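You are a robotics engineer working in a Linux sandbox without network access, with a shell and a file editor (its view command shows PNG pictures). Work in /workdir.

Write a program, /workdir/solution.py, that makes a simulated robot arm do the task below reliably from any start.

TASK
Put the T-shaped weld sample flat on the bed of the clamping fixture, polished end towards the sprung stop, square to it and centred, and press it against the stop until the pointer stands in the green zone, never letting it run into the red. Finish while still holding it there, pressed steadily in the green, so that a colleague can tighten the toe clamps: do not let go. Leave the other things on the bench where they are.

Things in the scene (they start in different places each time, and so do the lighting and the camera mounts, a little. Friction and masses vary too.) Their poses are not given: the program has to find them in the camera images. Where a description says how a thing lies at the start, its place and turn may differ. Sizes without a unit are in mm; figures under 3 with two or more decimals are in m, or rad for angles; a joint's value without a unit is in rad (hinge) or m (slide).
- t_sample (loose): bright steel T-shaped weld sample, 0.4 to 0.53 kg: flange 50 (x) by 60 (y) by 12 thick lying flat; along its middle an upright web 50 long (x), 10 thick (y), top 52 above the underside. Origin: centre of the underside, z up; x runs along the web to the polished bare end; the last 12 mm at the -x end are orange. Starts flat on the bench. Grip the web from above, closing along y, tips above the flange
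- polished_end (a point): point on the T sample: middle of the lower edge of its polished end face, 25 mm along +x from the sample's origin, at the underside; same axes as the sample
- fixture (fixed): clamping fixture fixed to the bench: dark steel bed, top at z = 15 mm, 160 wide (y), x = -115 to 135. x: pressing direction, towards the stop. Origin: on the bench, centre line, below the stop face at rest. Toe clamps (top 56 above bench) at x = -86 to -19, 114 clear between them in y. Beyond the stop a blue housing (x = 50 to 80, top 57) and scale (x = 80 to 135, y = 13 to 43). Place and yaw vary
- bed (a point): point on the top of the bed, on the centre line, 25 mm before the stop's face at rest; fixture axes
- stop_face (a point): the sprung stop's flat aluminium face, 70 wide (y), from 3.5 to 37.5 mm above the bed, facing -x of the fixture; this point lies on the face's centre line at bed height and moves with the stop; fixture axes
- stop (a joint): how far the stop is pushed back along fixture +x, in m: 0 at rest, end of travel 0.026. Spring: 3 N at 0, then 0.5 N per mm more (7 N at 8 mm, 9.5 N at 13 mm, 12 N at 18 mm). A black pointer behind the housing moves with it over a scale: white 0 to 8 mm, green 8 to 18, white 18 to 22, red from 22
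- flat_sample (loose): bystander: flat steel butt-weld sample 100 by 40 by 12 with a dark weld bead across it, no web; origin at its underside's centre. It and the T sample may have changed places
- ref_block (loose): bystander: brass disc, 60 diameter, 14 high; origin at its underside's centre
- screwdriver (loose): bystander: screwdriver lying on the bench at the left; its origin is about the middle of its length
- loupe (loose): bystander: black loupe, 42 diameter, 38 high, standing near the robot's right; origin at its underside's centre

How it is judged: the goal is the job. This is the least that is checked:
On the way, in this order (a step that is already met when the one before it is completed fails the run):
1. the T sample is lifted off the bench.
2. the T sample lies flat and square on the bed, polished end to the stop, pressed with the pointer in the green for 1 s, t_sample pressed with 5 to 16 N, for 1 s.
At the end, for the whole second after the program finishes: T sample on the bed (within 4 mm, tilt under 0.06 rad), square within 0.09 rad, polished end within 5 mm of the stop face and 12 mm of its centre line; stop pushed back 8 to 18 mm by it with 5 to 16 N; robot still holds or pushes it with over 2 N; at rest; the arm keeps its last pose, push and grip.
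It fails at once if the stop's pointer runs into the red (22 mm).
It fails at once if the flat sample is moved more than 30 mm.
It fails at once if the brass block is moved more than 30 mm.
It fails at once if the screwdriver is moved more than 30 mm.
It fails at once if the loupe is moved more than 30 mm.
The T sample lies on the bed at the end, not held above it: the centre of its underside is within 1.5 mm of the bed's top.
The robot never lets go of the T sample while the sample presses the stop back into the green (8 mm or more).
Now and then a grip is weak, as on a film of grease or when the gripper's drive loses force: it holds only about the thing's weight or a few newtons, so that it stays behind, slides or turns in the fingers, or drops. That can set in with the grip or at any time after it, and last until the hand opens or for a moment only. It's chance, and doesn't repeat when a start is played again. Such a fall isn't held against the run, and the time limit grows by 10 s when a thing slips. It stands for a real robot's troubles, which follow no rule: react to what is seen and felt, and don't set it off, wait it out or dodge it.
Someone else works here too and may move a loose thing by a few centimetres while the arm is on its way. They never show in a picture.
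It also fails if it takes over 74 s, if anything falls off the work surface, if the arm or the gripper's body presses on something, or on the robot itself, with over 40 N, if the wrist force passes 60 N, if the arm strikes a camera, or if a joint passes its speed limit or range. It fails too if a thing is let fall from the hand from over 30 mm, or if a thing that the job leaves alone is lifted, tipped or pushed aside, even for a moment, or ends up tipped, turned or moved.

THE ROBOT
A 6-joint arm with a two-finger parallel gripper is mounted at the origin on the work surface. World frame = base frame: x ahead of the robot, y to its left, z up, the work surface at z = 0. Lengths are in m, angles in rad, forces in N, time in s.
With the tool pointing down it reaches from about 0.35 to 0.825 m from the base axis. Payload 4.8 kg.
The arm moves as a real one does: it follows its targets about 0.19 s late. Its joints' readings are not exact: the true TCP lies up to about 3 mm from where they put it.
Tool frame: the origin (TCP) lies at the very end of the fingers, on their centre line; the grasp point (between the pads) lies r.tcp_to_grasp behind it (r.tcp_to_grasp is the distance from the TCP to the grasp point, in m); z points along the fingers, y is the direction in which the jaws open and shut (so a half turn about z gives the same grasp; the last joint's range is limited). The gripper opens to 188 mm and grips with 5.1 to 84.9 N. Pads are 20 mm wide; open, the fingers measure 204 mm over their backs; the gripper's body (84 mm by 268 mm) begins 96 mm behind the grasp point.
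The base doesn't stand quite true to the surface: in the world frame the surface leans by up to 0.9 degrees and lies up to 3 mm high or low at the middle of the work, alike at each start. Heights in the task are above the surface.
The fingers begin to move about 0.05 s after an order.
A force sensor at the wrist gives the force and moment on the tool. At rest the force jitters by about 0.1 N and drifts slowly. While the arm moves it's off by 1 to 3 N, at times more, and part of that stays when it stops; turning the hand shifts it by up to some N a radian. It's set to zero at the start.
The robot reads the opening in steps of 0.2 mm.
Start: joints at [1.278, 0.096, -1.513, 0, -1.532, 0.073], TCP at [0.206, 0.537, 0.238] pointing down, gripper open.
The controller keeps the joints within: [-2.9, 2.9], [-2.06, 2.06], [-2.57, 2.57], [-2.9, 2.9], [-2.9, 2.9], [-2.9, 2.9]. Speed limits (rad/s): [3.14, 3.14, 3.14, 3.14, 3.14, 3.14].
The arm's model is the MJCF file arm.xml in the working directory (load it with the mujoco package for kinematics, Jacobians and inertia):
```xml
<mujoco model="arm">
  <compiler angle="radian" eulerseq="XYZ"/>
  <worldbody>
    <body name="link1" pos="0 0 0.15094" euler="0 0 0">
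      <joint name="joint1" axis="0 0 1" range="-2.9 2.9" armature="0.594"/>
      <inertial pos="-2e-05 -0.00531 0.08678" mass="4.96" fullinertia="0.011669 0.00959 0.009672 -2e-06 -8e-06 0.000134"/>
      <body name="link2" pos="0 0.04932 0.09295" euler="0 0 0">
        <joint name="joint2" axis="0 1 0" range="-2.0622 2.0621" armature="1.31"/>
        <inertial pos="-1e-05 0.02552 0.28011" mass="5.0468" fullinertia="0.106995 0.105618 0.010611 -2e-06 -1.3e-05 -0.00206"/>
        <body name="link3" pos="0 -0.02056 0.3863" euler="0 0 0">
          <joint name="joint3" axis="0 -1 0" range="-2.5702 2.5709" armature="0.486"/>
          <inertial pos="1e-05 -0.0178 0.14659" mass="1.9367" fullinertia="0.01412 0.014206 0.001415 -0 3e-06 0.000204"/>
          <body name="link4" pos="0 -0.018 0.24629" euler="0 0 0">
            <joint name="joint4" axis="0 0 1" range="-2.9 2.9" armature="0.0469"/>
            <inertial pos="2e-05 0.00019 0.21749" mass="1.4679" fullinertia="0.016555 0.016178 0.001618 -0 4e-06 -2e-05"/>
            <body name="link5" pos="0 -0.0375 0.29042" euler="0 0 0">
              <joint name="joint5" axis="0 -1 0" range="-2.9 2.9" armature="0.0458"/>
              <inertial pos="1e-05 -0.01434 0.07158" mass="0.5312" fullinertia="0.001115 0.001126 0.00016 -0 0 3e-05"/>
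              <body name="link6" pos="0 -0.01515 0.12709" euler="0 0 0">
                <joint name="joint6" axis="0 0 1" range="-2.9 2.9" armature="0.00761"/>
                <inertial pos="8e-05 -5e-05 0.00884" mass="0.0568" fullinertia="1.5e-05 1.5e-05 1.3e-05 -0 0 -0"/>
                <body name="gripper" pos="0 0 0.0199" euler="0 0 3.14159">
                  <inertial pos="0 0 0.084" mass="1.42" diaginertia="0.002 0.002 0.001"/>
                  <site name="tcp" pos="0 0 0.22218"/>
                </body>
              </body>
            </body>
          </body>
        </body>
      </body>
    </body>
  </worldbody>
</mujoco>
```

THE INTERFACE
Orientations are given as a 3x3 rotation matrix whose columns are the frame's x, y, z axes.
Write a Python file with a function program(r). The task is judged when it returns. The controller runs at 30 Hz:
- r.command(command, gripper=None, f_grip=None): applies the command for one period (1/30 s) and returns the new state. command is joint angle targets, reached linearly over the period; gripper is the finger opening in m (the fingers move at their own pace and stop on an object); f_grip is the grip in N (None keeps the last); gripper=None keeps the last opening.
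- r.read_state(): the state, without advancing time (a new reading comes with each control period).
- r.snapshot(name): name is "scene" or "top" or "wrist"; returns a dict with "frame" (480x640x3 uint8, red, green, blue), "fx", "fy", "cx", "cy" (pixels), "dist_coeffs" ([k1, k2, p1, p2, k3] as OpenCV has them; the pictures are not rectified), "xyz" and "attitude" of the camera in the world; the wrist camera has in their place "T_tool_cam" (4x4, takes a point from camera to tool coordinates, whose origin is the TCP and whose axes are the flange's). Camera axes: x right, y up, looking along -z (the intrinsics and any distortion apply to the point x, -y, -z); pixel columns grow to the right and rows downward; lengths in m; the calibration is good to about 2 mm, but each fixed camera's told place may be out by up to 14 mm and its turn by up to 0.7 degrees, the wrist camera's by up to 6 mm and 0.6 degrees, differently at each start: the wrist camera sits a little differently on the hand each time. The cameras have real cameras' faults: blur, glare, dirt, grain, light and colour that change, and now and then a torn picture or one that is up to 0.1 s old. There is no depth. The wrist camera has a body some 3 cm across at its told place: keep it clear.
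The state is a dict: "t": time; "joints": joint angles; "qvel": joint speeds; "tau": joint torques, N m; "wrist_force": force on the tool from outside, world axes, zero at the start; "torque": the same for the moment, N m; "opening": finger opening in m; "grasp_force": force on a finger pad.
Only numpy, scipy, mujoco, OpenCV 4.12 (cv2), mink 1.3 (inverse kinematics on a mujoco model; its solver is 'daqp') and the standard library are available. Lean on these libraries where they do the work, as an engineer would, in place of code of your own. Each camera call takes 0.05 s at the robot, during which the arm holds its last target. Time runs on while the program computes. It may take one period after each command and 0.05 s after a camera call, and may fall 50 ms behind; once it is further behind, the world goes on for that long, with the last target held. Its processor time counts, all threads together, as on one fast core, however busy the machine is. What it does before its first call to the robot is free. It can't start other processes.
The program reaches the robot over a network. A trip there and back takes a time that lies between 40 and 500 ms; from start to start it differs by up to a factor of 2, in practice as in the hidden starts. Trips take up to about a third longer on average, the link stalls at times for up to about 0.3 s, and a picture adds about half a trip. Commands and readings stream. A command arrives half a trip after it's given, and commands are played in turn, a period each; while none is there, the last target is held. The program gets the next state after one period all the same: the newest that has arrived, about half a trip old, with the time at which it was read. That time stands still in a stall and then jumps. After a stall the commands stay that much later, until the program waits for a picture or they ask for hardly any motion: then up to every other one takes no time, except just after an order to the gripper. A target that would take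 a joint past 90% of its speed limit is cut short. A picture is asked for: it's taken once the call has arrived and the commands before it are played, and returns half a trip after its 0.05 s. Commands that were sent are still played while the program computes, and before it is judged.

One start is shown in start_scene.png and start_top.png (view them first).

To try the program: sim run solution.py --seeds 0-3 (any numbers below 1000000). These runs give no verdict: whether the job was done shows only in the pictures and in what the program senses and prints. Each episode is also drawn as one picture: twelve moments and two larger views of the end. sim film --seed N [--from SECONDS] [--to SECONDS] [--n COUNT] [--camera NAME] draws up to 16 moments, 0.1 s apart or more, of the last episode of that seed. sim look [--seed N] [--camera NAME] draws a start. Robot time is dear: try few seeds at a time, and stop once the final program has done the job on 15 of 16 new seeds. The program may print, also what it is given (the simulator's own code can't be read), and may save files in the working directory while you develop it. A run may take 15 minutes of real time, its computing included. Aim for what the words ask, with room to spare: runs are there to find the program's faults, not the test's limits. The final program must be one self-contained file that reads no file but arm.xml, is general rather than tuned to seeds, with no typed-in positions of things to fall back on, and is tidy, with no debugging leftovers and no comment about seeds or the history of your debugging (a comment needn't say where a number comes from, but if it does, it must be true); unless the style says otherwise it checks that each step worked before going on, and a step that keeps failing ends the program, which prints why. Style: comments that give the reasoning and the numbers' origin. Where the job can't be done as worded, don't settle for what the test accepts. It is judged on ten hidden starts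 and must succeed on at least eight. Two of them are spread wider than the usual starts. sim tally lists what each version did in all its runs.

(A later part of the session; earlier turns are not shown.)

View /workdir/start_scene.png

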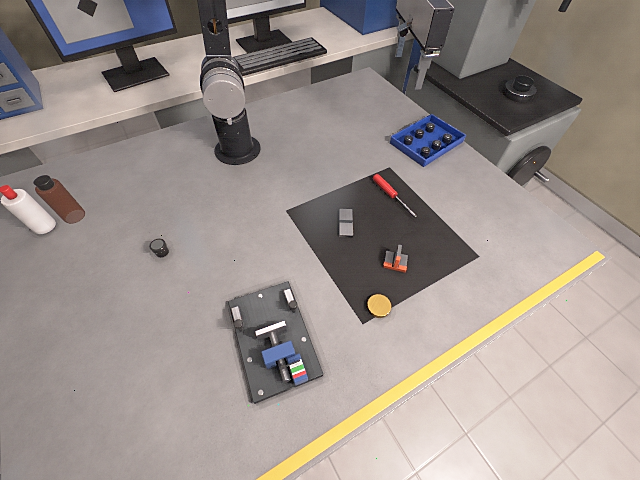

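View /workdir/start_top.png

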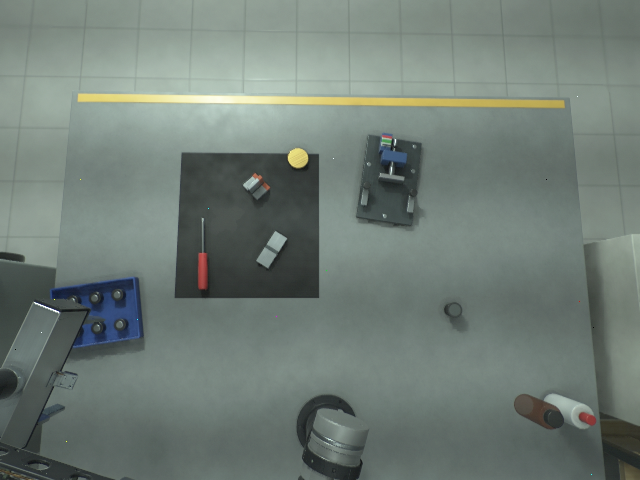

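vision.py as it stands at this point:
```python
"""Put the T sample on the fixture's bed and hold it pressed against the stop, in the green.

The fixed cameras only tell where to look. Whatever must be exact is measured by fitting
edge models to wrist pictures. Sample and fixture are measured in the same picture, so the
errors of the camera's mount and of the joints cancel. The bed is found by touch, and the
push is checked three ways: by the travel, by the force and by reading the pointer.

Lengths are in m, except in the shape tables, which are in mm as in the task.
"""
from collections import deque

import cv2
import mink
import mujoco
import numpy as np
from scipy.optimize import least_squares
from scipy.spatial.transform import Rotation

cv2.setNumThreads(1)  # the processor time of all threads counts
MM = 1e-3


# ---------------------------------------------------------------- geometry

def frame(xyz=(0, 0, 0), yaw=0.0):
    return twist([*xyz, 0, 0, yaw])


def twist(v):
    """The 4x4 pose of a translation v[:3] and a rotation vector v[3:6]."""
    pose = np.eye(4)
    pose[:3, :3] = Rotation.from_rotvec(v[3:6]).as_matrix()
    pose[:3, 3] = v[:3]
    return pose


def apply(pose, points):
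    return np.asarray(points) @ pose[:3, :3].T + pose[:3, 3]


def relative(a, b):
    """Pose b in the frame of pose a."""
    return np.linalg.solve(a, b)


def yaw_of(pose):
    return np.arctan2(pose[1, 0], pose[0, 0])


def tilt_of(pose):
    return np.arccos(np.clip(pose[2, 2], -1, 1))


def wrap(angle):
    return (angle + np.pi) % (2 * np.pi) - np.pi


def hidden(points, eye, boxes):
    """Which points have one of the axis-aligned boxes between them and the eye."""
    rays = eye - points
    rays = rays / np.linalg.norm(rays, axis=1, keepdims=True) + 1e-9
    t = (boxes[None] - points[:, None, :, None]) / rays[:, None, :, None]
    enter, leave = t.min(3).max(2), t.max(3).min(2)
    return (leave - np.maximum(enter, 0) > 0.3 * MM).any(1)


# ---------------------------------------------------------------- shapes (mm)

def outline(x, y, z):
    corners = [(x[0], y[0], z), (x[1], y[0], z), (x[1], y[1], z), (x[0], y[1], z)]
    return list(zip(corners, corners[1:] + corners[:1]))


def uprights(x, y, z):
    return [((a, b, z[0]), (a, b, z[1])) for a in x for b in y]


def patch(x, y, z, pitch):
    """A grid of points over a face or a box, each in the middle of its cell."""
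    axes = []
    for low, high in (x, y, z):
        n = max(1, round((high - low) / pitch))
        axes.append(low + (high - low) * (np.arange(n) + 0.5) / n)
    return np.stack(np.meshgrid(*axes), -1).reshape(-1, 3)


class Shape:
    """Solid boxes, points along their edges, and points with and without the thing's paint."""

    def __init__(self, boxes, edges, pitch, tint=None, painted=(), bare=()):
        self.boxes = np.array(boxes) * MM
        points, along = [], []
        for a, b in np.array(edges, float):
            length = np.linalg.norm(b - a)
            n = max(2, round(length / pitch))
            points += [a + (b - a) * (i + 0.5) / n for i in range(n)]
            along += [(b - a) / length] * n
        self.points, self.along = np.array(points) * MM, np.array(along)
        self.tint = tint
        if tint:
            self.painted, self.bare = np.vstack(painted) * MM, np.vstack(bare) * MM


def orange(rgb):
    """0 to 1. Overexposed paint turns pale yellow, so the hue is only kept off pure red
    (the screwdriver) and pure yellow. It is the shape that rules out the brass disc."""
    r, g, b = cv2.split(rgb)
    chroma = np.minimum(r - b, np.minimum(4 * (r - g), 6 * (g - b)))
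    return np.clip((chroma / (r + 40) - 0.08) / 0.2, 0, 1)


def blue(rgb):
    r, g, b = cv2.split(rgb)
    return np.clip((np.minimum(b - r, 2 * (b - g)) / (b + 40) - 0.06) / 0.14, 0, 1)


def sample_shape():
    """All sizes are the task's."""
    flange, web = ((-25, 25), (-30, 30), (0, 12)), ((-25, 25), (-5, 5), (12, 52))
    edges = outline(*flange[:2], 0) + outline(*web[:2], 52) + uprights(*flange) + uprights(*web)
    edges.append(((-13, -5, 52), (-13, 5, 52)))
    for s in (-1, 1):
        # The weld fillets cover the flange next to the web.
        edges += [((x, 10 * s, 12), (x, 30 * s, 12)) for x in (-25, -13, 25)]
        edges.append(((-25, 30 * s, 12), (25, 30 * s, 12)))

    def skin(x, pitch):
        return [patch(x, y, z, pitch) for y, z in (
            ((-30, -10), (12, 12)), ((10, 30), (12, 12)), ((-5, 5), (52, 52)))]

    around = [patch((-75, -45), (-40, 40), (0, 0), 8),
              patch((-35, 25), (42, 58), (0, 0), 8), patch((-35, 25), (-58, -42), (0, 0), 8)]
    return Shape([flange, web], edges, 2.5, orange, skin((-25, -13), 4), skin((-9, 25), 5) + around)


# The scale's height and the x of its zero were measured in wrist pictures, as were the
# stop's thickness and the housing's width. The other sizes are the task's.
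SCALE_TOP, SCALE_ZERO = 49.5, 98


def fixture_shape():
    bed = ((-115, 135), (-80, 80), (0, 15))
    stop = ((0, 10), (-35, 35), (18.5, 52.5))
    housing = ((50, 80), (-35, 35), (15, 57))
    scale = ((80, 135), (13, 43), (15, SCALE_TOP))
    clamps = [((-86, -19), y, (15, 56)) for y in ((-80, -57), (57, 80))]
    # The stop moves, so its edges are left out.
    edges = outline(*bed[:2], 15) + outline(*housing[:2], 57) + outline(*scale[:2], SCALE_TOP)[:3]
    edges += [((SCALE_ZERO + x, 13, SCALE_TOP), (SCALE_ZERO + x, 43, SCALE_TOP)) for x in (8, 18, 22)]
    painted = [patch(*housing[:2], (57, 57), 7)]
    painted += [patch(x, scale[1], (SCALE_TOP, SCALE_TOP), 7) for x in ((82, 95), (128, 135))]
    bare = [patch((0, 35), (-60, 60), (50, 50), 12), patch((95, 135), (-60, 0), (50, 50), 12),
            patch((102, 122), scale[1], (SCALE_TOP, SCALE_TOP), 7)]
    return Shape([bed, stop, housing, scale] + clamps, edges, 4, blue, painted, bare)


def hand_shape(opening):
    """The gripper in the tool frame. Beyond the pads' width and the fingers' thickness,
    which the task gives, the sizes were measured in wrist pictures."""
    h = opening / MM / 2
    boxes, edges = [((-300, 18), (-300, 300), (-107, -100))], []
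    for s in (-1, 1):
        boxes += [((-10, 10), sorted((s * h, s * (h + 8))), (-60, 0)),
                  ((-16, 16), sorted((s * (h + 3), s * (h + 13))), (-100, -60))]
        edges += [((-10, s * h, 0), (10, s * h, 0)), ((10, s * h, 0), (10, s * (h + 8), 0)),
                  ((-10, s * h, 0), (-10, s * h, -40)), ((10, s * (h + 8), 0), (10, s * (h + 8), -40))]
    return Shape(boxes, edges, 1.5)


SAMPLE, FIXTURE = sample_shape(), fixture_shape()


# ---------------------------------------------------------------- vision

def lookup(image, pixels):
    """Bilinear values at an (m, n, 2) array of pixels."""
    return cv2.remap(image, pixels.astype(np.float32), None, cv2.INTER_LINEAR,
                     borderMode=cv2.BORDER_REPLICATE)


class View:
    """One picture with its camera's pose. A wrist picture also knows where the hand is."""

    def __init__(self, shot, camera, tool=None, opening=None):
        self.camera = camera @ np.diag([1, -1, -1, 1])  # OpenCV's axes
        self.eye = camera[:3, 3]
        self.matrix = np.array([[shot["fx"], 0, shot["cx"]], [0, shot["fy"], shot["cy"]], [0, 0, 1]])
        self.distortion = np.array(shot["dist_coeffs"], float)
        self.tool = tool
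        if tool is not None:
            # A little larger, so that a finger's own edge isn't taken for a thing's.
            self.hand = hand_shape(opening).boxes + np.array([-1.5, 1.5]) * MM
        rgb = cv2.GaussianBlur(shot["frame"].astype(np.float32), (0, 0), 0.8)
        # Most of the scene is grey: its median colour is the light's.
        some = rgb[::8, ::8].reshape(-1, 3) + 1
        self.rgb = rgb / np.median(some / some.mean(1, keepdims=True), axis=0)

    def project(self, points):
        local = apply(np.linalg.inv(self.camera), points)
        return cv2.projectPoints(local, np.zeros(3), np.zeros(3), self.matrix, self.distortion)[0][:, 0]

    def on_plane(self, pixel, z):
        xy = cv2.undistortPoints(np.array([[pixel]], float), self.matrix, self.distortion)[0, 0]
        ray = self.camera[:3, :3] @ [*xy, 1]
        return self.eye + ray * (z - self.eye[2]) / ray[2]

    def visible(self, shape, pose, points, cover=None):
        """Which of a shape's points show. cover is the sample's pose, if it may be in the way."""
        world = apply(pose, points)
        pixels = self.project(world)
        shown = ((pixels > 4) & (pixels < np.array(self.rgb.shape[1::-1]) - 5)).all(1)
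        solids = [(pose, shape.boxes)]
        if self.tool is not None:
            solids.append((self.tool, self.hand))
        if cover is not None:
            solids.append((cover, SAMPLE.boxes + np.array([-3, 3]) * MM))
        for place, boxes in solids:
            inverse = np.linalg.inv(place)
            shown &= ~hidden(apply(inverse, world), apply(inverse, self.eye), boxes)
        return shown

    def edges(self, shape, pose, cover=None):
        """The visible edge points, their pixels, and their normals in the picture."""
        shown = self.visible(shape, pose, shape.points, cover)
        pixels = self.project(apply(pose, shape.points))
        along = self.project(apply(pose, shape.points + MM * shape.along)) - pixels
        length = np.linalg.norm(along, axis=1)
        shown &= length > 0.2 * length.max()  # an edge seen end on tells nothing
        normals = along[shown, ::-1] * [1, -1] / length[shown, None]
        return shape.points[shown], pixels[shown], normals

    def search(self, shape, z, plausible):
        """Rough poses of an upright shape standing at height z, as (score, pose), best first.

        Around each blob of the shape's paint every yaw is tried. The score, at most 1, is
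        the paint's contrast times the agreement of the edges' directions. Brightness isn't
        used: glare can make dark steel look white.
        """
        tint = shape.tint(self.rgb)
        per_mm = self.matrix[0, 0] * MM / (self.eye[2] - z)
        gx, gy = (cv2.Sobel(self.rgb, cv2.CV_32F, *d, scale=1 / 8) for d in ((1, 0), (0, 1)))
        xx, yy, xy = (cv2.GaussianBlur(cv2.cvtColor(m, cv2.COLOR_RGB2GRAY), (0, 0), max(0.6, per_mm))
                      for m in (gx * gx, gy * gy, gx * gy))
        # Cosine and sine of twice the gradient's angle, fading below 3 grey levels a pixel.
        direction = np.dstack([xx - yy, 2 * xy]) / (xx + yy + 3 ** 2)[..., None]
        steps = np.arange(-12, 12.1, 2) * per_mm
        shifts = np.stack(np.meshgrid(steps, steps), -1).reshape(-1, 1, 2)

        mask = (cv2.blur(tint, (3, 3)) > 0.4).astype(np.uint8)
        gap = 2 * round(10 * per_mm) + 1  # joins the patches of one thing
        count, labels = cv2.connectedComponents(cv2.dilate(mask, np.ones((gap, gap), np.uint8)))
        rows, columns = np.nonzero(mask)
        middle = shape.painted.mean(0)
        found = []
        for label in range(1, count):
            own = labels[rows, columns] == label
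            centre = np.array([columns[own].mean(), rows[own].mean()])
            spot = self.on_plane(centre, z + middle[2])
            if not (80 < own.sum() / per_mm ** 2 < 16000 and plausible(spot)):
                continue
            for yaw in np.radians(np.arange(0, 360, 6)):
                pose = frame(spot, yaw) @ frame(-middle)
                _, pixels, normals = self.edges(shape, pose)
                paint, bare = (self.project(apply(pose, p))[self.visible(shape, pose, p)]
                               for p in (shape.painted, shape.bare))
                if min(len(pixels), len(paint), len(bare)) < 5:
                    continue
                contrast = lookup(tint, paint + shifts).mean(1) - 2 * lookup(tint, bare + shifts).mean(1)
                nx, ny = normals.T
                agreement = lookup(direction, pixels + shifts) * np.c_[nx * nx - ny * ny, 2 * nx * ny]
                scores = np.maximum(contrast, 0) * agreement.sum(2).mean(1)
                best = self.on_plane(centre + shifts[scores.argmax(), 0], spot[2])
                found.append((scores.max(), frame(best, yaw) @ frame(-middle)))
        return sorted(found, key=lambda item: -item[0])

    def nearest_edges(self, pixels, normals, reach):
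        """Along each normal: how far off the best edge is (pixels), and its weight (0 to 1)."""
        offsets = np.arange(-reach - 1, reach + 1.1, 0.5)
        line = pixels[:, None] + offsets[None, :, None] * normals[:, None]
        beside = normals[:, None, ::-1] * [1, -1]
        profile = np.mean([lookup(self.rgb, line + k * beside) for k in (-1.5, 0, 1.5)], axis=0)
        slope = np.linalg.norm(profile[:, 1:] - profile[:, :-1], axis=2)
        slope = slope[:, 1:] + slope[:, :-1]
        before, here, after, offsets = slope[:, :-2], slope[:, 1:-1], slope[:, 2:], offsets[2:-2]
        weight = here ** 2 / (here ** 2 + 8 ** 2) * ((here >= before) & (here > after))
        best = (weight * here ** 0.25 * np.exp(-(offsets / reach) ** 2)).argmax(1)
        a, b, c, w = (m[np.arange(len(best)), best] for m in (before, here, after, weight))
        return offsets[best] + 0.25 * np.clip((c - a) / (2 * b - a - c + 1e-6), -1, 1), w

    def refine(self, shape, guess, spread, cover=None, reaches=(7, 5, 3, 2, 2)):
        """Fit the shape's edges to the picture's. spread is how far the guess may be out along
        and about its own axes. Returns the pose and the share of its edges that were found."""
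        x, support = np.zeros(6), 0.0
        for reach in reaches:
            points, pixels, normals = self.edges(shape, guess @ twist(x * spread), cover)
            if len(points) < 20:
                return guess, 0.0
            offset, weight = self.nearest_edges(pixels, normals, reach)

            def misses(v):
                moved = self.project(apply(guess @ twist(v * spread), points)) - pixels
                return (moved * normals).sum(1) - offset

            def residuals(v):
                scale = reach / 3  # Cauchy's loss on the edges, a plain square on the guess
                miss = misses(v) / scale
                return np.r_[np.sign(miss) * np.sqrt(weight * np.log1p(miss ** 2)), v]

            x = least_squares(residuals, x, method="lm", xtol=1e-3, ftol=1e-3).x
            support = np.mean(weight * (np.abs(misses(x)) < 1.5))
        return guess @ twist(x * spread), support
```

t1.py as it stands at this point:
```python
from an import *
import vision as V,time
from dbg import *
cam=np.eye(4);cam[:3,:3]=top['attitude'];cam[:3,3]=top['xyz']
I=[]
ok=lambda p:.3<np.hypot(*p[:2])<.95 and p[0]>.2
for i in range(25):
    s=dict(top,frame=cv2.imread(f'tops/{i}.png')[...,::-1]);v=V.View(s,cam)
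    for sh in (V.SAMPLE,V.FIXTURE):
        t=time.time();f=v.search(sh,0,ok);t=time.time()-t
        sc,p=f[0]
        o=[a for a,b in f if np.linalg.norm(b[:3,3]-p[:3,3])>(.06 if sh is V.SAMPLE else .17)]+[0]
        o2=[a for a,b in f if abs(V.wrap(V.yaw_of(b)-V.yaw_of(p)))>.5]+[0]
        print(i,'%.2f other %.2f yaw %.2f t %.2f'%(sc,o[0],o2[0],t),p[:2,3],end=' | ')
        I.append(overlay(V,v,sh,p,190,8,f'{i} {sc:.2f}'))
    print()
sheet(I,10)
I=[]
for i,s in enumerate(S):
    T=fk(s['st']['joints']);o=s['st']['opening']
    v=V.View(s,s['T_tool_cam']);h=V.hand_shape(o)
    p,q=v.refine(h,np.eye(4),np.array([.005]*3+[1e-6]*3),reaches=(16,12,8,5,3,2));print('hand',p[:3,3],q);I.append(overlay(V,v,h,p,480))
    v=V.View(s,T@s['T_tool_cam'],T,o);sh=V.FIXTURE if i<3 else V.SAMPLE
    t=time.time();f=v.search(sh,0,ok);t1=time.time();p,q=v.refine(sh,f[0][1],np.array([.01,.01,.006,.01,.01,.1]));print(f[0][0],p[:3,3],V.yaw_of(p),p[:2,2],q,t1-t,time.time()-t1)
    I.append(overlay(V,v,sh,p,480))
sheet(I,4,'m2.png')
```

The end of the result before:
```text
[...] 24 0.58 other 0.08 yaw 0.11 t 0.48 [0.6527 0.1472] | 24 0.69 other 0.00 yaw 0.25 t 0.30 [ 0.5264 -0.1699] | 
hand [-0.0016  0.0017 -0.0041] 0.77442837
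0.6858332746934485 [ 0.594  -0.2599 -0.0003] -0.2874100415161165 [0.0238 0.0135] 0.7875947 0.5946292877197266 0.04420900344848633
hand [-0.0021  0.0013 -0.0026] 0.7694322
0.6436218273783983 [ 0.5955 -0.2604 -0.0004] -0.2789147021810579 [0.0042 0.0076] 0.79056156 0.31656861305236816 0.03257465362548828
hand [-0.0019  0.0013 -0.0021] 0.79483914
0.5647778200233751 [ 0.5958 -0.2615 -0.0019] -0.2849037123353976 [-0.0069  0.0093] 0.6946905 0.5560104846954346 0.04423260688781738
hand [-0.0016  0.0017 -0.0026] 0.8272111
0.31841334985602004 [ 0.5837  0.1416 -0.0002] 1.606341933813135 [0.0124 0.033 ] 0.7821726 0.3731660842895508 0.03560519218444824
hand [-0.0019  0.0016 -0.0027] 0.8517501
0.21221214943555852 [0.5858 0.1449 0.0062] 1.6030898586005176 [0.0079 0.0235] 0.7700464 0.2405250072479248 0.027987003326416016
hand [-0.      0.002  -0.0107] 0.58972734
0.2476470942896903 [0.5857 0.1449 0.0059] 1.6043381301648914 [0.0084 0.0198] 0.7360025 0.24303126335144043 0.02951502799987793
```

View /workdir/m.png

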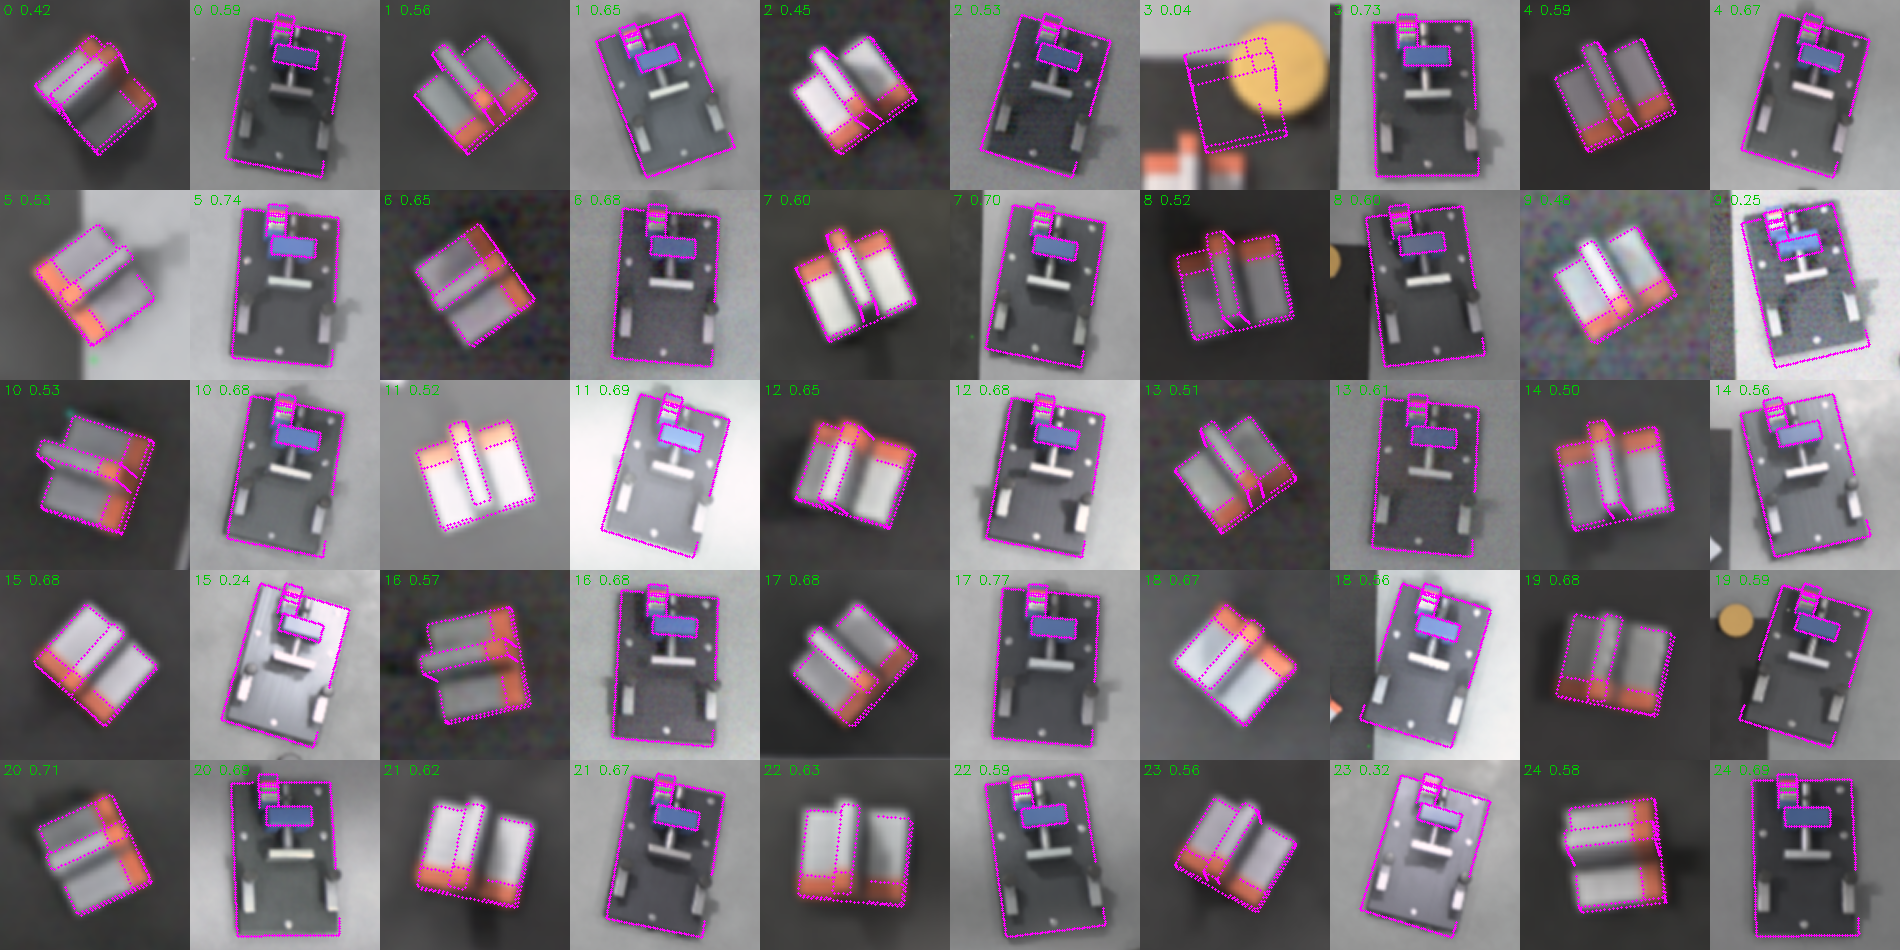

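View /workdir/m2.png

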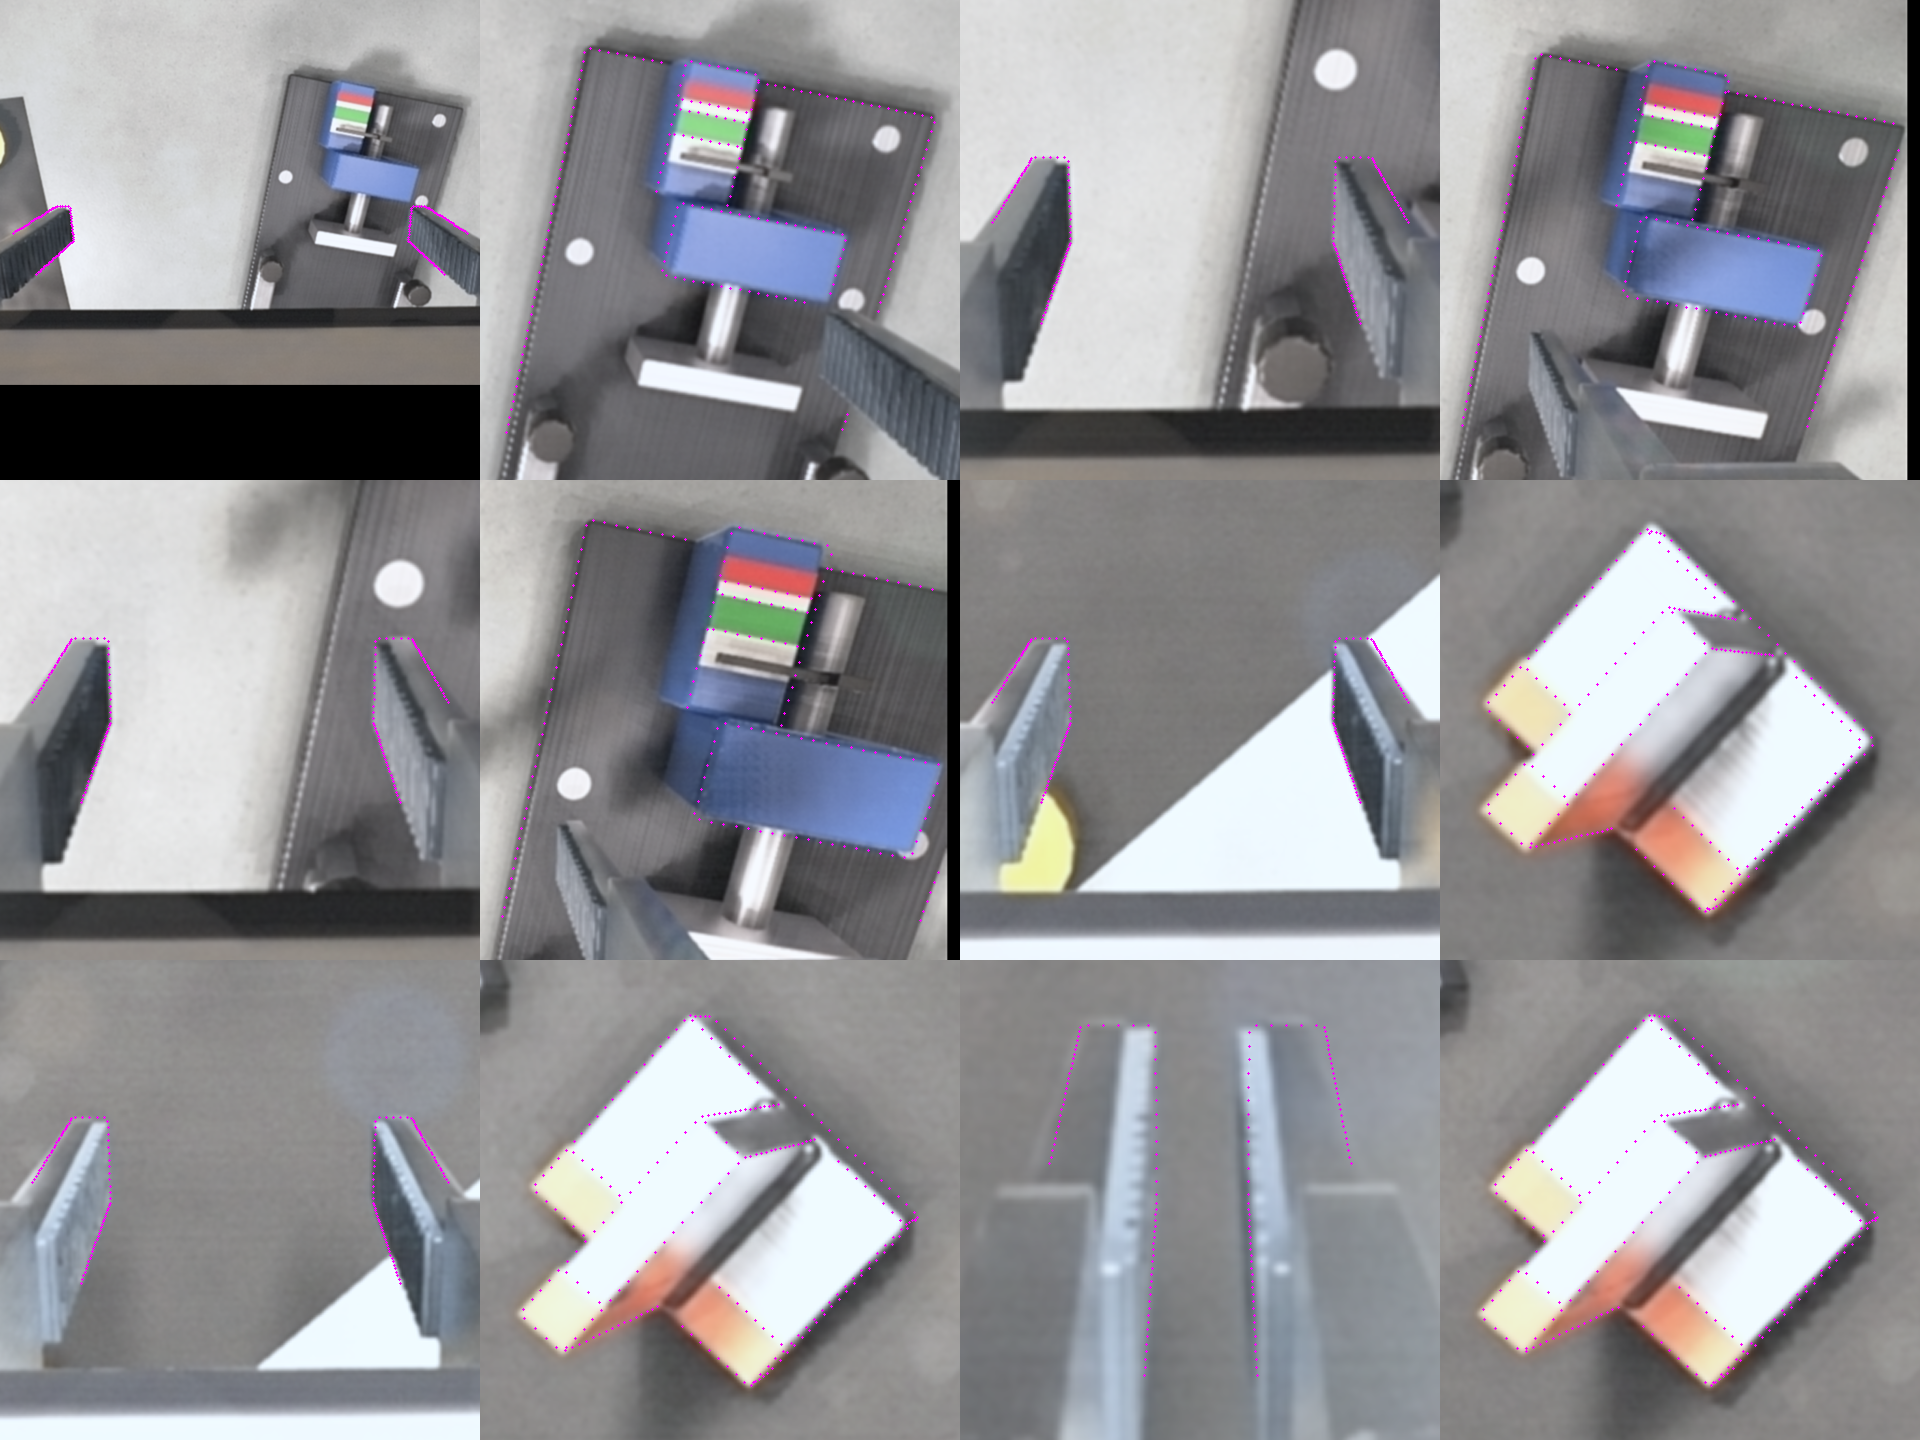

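```bash
cd /workdir; cat > ed.py <<'E'
s=open('vision.py').read()
def rep(a,b):
    global s
    assert s.count(a)==1,a; s=s.replace(a,b)
a=s.index('    def search(');b=s.index('    def nearest_edges')
s=s[:a]+'''    def search(self, shape, z, plausible):
        """Rough poses of an upright shape standing at height z, as (score, pose), best first.

        Around each blob of the shape's paint every yaw is tried. The score, at most 1, is
        the paint's contrast times the agreement of the edges' directions. Brightness isn't
        used: glare can make dark steel look white.
        """
        distance = np.linalg.norm(self.on_plane(self.matrix[:2, 2], z) - self.eye)
        per_mm = self.matrix[0, 0] * MM / distance
        tint = shape.tint(self.rgb)
        gx, gy = (cv2.Sobel(self.rgb, cv2.CV_32F, *d, scale=1 / 8) for d in ((1, 0), (0, 1)))
        xx, yy, xy = (cv2.GaussianBlur(cv2.cvtColor(m, cv2.COLOR_RGB2GRAY), (0, 0), 0.7)
                      for m in (gx * gx, gy * gy, gx * gy))
        # Cosine and sine of twice the gradient's angle, fading below 3 grey levels a pixel.
        direction = np.dstack([xx - yy, 2 * xy]) / (xx + yy + 3 ** 2)[..., None]
        shrink = min(1, 0.7 / per_mm)  # steps of 1.4 mm are fine enough

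        def shrunk(image):
            return cv2.resize(image, None, fx=shrink, fy=shrink, interpolation=cv2.INTER_AREA)

        mask = (cv2.blur(tint, (3, 3)) > 0.4).astype(np.uint8)
        gap = 2 * round(10 * per_mm) + 1  # joins the patches of one thing
        blobs = cv2.connectedComponentsWithStats(cv2.dilate(mask, np.ones((gap, gap), np.uint8)))[2]
        tint, direction = shrunk(tint), shrunk(direction)
        middle = shape.painted.mean(0)
        found = []
        for left, top, width, height, _ in blobs[1:]:
            centre = np.array([left + width / 2, top + height / 2])
            spot = self.on_plane(centre, z + middle[2])
            area = mask[top:top + height, left:left + width].sum() / per_mm ** 2
            if not (80 < area < 20000 and plausible(spot)):  # mm^2: neither grain nor the bench
                continue
            reach = int(max(width, height) * shrink / 2)
            for yaw in np.radians(np.arange(0, 360, 6)):
                pose = frame(spot, yaw) @ frame(-middle)
                _, pixels, normals = self.edges(shape, pose)
                paint, bare = (self.project(apply(pose, p))[self.visible(shape, pose, p)]
                               for p in (shape.painted, shape.bare))
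                if min(len(pixels), len(paint), len(bare)) < 5:
                    continue
                signs = np.r_[np.full(len(paint), 1 / len(paint)), np.full(len(bare), -3 / len(bare))]
                contrast = correlate(tint, (np.r_[paint, bare] + 0.5) * shrink, signs, reach)
                nx, ny = normals.T
                doubled = np.c_[nx * nx - ny * ny, 2 * nx * ny] / len(normals)
                agreement = correlate(direction, (pixels + 0.5) * shrink, doubled, reach)
                _, score, _, best = cv2.minMaxLoc(np.maximum(contrast, 0) * agreement)
                place = self.on_plane(centre + (np.array(best) - reach) / shrink, spot[2])
                found.append((score, frame(place, yaw) @ frame(-middle)))
        return sorted(found, key=lambda item: -item[0])

    def nearest_edges(self, pixels, normals, reach):
        """Along each normal: how far off the best edge is (pixels), its weight (0 to 1), and
        which way an overexposed side makes it bleed (-1 to 1)."""
        offsets = np.arange(-reach - 2, reach + 2.1, 0.5)
        line = pixels[:, None] + offsets[None, :, None] * normals[:, None]
        beside = normals[:, None, ::-1] * [1, -1]
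        profile = np.mean([lookup(self.rgb, line + k * beside) for k in (-1.5, 0, 1.5)], axis=0)
        slope = np.linalg.norm(np.gradient(profile, 0.5, axis=1), axis=2)
        before, here, after, offsets = slope[:, 3:-5], slope[:, 4:-4], slope[:, 5:-3], offsets[4:-4]
        weight = here ** 2 / (here ** 2 + 8 ** 2) * ((here >= before) & (here > after))
        burnt = np.clip((profile - 225) / 20, 0, 1).mean(2)
        bleed = burnt[:, :-8] - burnt[:, 8:]
        best = (weight * here ** 0.25 * np.exp(-(offsets / reach) ** 2)).argmax(1)
        a, b, c, weight, bleed = (m[np.arange(len(best)), best] for m in (before, here, after, weight, bleed))
        return offsets[best] + 0.25 * np.clip((c - a) / (2 * b - a - c + 1e-6), -1, 1), weight, bleed

    def refine(self, shape, guess, spread, cover=None, reaches=(5, 3, 2, 2)):
        """Fit the shape's edges to the picture's. spread is how far the guess may be out along
        and about its own axes. Returns the share of the edges that were found, and the pose."""
        x, support = np.zeros(7), 0.0  # the pose in units of spread, then the bleed in pixels
        for reach in reaches:
            points, pixels, normals = self.edges(shape, guess @ twist(x[:6] * spread), cover)
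            if len(points) < 20:
                return 0.0, guess
            offset, weight, bleed = self.nearest_edges(pixels, normals, reach)

            def misses(v):
                moved = self.project(apply(guess @ twist(v[:6] * spread), points)) - pixels
                return (moved * normals).sum(1) + v[6] * bleed - offset

            def residuals(v):
                # Cauchy's loss on the edges, a plain square on leaving the guess.
                miss = misses(v) / (reach / 3)
                return np.r_[np.sign(miss) * np.sqrt(weight * np.log1p(miss ** 2)), v]

            x = least_squares(residuals, x, method="lm", xtol=1e-3, ftol=1e-3).x
            support = np.mean(weight * (np.abs(misses(x)) < 1.5))
        return support, guess @ twist(x[:6] * spread)
'''
rep('''class View:''','''def correlate(image, pixels, weights, reach):
    """The weighted sum of the image at the pixels, for every shift of up to reach."""
    pixels = np.floor(pixels).astype(int)
    low, size = pixels.min(0), np.ptp(pixels, axis=0) + 1
    template = np.zeros((size[1], size[0], *image.shape[2:]), np.float32)
    np.add.at(template, tuple((pixels - low).T[::-1]), weights)
    window = cv2.warpAffine(image, np.c_[np.eye(2), reach - low], (size + 2 * reach).tolist(),
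                            flags=cv2.INTER_NEAREST)
    return cv2.matchTemplate(window, template, cv2.TM_CCORR)


class View:''')
rep('''        self.rgb = rgb / np.median(some / some.mean(1, keepdims=True), axis=0)
''','''        cast = np.median(some / some.mean(1, keepdims=True), axis=0)
        self.rgb = rgb / (1 + (cast - 1) * np.clip((250 - rgb) / 40, 0, 1))
''')
rep("its median colour is the light's.","its median colour is the light's. Clipped pixels have no cast.")
rep('''kept off pure red
    (the screwdriver) and pure yellow. It''','''kept off pure red
    (the screwdriver). It''')
rep("np.minimum(r - b, np.minimum(4 * (r - g), 6 * (g - b)))","np.minimum(r - b, 6 * (g - b))")
open('vision.py','w').write(s)
E
python ed.py; sed -i 's/p,q=v.refine/q,p=v.refine/g; s/<.95 and/<.9 and/' t1.py; python t1.py
```

View /workdir/m2.png

```text
0 0.43 other 0.12 yaw 0.12 t 0.48 [0.6878 0.2059] | 0 0.58 other 0.00 yaw 0.31 t 0.74 [ 0.688  -0.1659] | 
1 0.55 other 0.08 yaw 0.11 t 0.48 [0.6412 0.2303] | 1 0.63 other 0.00 yaw 0.23 t 0.44 [ 0.5778 -0.2331] | 
2 0.43 other 0.07 yaw 0.12 t 0.46 [0.5446 0.3031] | 2 0.51 other 0.00 yaw 0.24 t 0.75 [ 0.6476 -0.1807] | 
3 0.47 other 0.02 yaw 0.13 t 0.24 [0.6965 0.1115] | 3 0.73 other 0.00 yaw 0.29 t 0.41 [ 0.611  -0.1469] | 
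4 0.59 other 0.10 yaw 0.14 t 0.49 [0.5605 0.1884] | 4 0.67 other 0.00 yaw 0.32 t 0.43 [ 0.5981 -0.2635] | 
5 0.53 other 0.10 yaw 0.11 t 0.46 [0.4926 0.009 ] | 5 0.74 other 0.12 yaw 0.28 t 0.67 [ 0.6026 -0.2193] | 
6 0.66 other 0.02 yaw 0.16 t 0.45 [0.4277 0.1273] | 6 0.66 other 0.01 yaw 0.27 t 0.61 [ 0.5692 -0.1946] | 
7 0.59 other 0.06 yaw 0.22 t 0.36 [0.6314 0.1123] | 7 0.70 other 0.02 yaw 0.33 t 0.56 [ 0.5222 -0.1108] | 
8 0.51 other 0.03 yaw 0.11 t 0.37 [0.5364 0.2237] | 8 0.60 other 0.00 yaw 0.35 t 0.35 [ 0.6832 -0.0691] | 
9 0.48 other 0.10 yaw 0.10 t 0.62 [0.4303 0.1796] | 9 0.49 other 0.08 yaw 0.18 t 1.66 [ 0.5226 -0.1077] | 
10 0.53 other 0.07 yaw 0.15 t 0.42 [0.5858 0.3209] | 10 0.66 other 0.00 yaw 0.30 t 0.43 [ 0.571  -0.3036] | 
11 0.47 other 0.04 yaw 0.08 t 0.47 [0.537  0.1224] | 11 0.69 other 0.02 yaw 0.32 t 1.15 [ 0.5994 -0.2704] | 
12 0.65 other 0.08 yaw 0.12 t 0.47 [0.5517 0.2904] | 12 0.67 other 0.00 yaw 0.38 t 0.75 [ 0.6715 -0.2148] | 
13 0.50 other 0.09 yaw 0.11 t 0.50 [0.6496 0.12  ] | 13 0.60 other 0.00 yaw 0.23 t 0.33 [ 0.5797 -0.2521] | 
14 0.52 other 0.03 yaw 0.13 t 0.35 [0.5912 0.1995] | 14 0.57 other 0.00 yaw 0.28 t 0.55 [ 0.6918 -0.1071] | 
15 0.65 other 0.03 yaw 0.13 t 0.34 [0.4352 0.0884] | 15 0.26 other 0.00 yaw 0.11 t 0.30 [ 0.5685 -0.274 ] | 
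16 0.58 other 0.05 yaw 0.12 t 0.49 [0.483  0.2535] | 16 0.67 other 0.00 yaw 0.36 t 0.31 [ 0.6542 -0.293 ] | 
17 0.67 other 0.05 yaw 0.12 t 0.34 [0.4218 0.2274] | 17 0.76 other 0.00 yaw 0.31 t 0.34 [ 0.5508 -0.2155] | 
18 0.67 other 0.07 yaw 0.12 t 0.33 [0.5124 0.0942] | 18 0.51 other 0.02 yaw 0.30 t 0.81 [ 0.5737 -0.0872] | 
19 0.69 other 0.06 yaw 0.11 t 0.32 [0.4504 0.1975] | 19 0.60 other 0.01 yaw 0.36 t 0.55 [ 0.6578 -0.0391] | 
20 0.69 other 0.12 yaw 0.14 t 0.35 [0.496  0.1634] | 20 0.68 other 0.00 yaw 0.30 t 0.35 [ 0.6436 -0.2577] | 
21 0.62 other 0.09 yaw 0.10 t 0.37 [0.5034 0.1762] | 21 0.66 other 0.00 yaw 0.29 t 0.39 [ 0.572  -0.2318] | 
22 0.65 other 0.08 yaw 0.12 t 0.41 [0.4721 0.1684] | 22 0.58 other 0.00 yaw 0.31 t 0.37 [ 0.4906 -0.1998] | 
23 0.55 other 0.07 yaw 0.09 t 0.32 [0.5784 0.1078] | 23 0.32 other 0.00 yaw 0.16 t 0.33 [ 0.6673 -0.1863] | 
24 0.55 other 0.05 yaw 0.11 t 0.35 [0.6512 0.1487] | 24 0.68 other 0.00 yaw 0.27 t 0.26 [ 0.5255 -0.1695] | 
hand [-0.0017  0.002  -0.0036] 0.7943909
0.6380227208137512 [ 0.594  -0.2599 -0.0004] -0.2870177319093799 [0.0231 0.0137] 0.7789981 1.4494843482971191 0.05525326728820801
hand [-0.002   0.0013 -0.0029] 0.7839578
0.5265958309173584 [ 0.5955 -0.2604 -0.0004] -0.2790310896923908 [0.0042 0.0079] 0.78806967 0.8739333152770996 0.06842708587646484
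hand [-0.0019  0.0013 -0.0022] 0.7948901
0.40009716153144836 [ 0.5965 -0.2602  0.0003] -0.2983489961243726 [ 0.0168 -0.0007] 0.61141443 1.3377604484558105 0.06690621376037598
hand [-0.0018  0.0016 -0.0021] 0.8334245
0.5634492635726929 [ 0.7434  0.0475 -0.    ] -2.408554367752175 [0. 0.] 0.0 0.5670433044433594 0.0011687278747558594
hand [-0.002   0.0016 -0.0025] 0.8453233
0.2632322311401367 [0.5858 0.1448 0.0061] 1.602335830099723 [0.0076 0.0232] 0.7585953 0.29851388931274414 0.029361724853515625
hand [-0.0002  0.002  -0.0104] 0.59198827
0.33907845616340637 [0.5858 0.1452 0.0066] 1.6036123131436333 [0.0115 0.0232] 0.75639766 0.2803840637207031 0.03266310691833496
```

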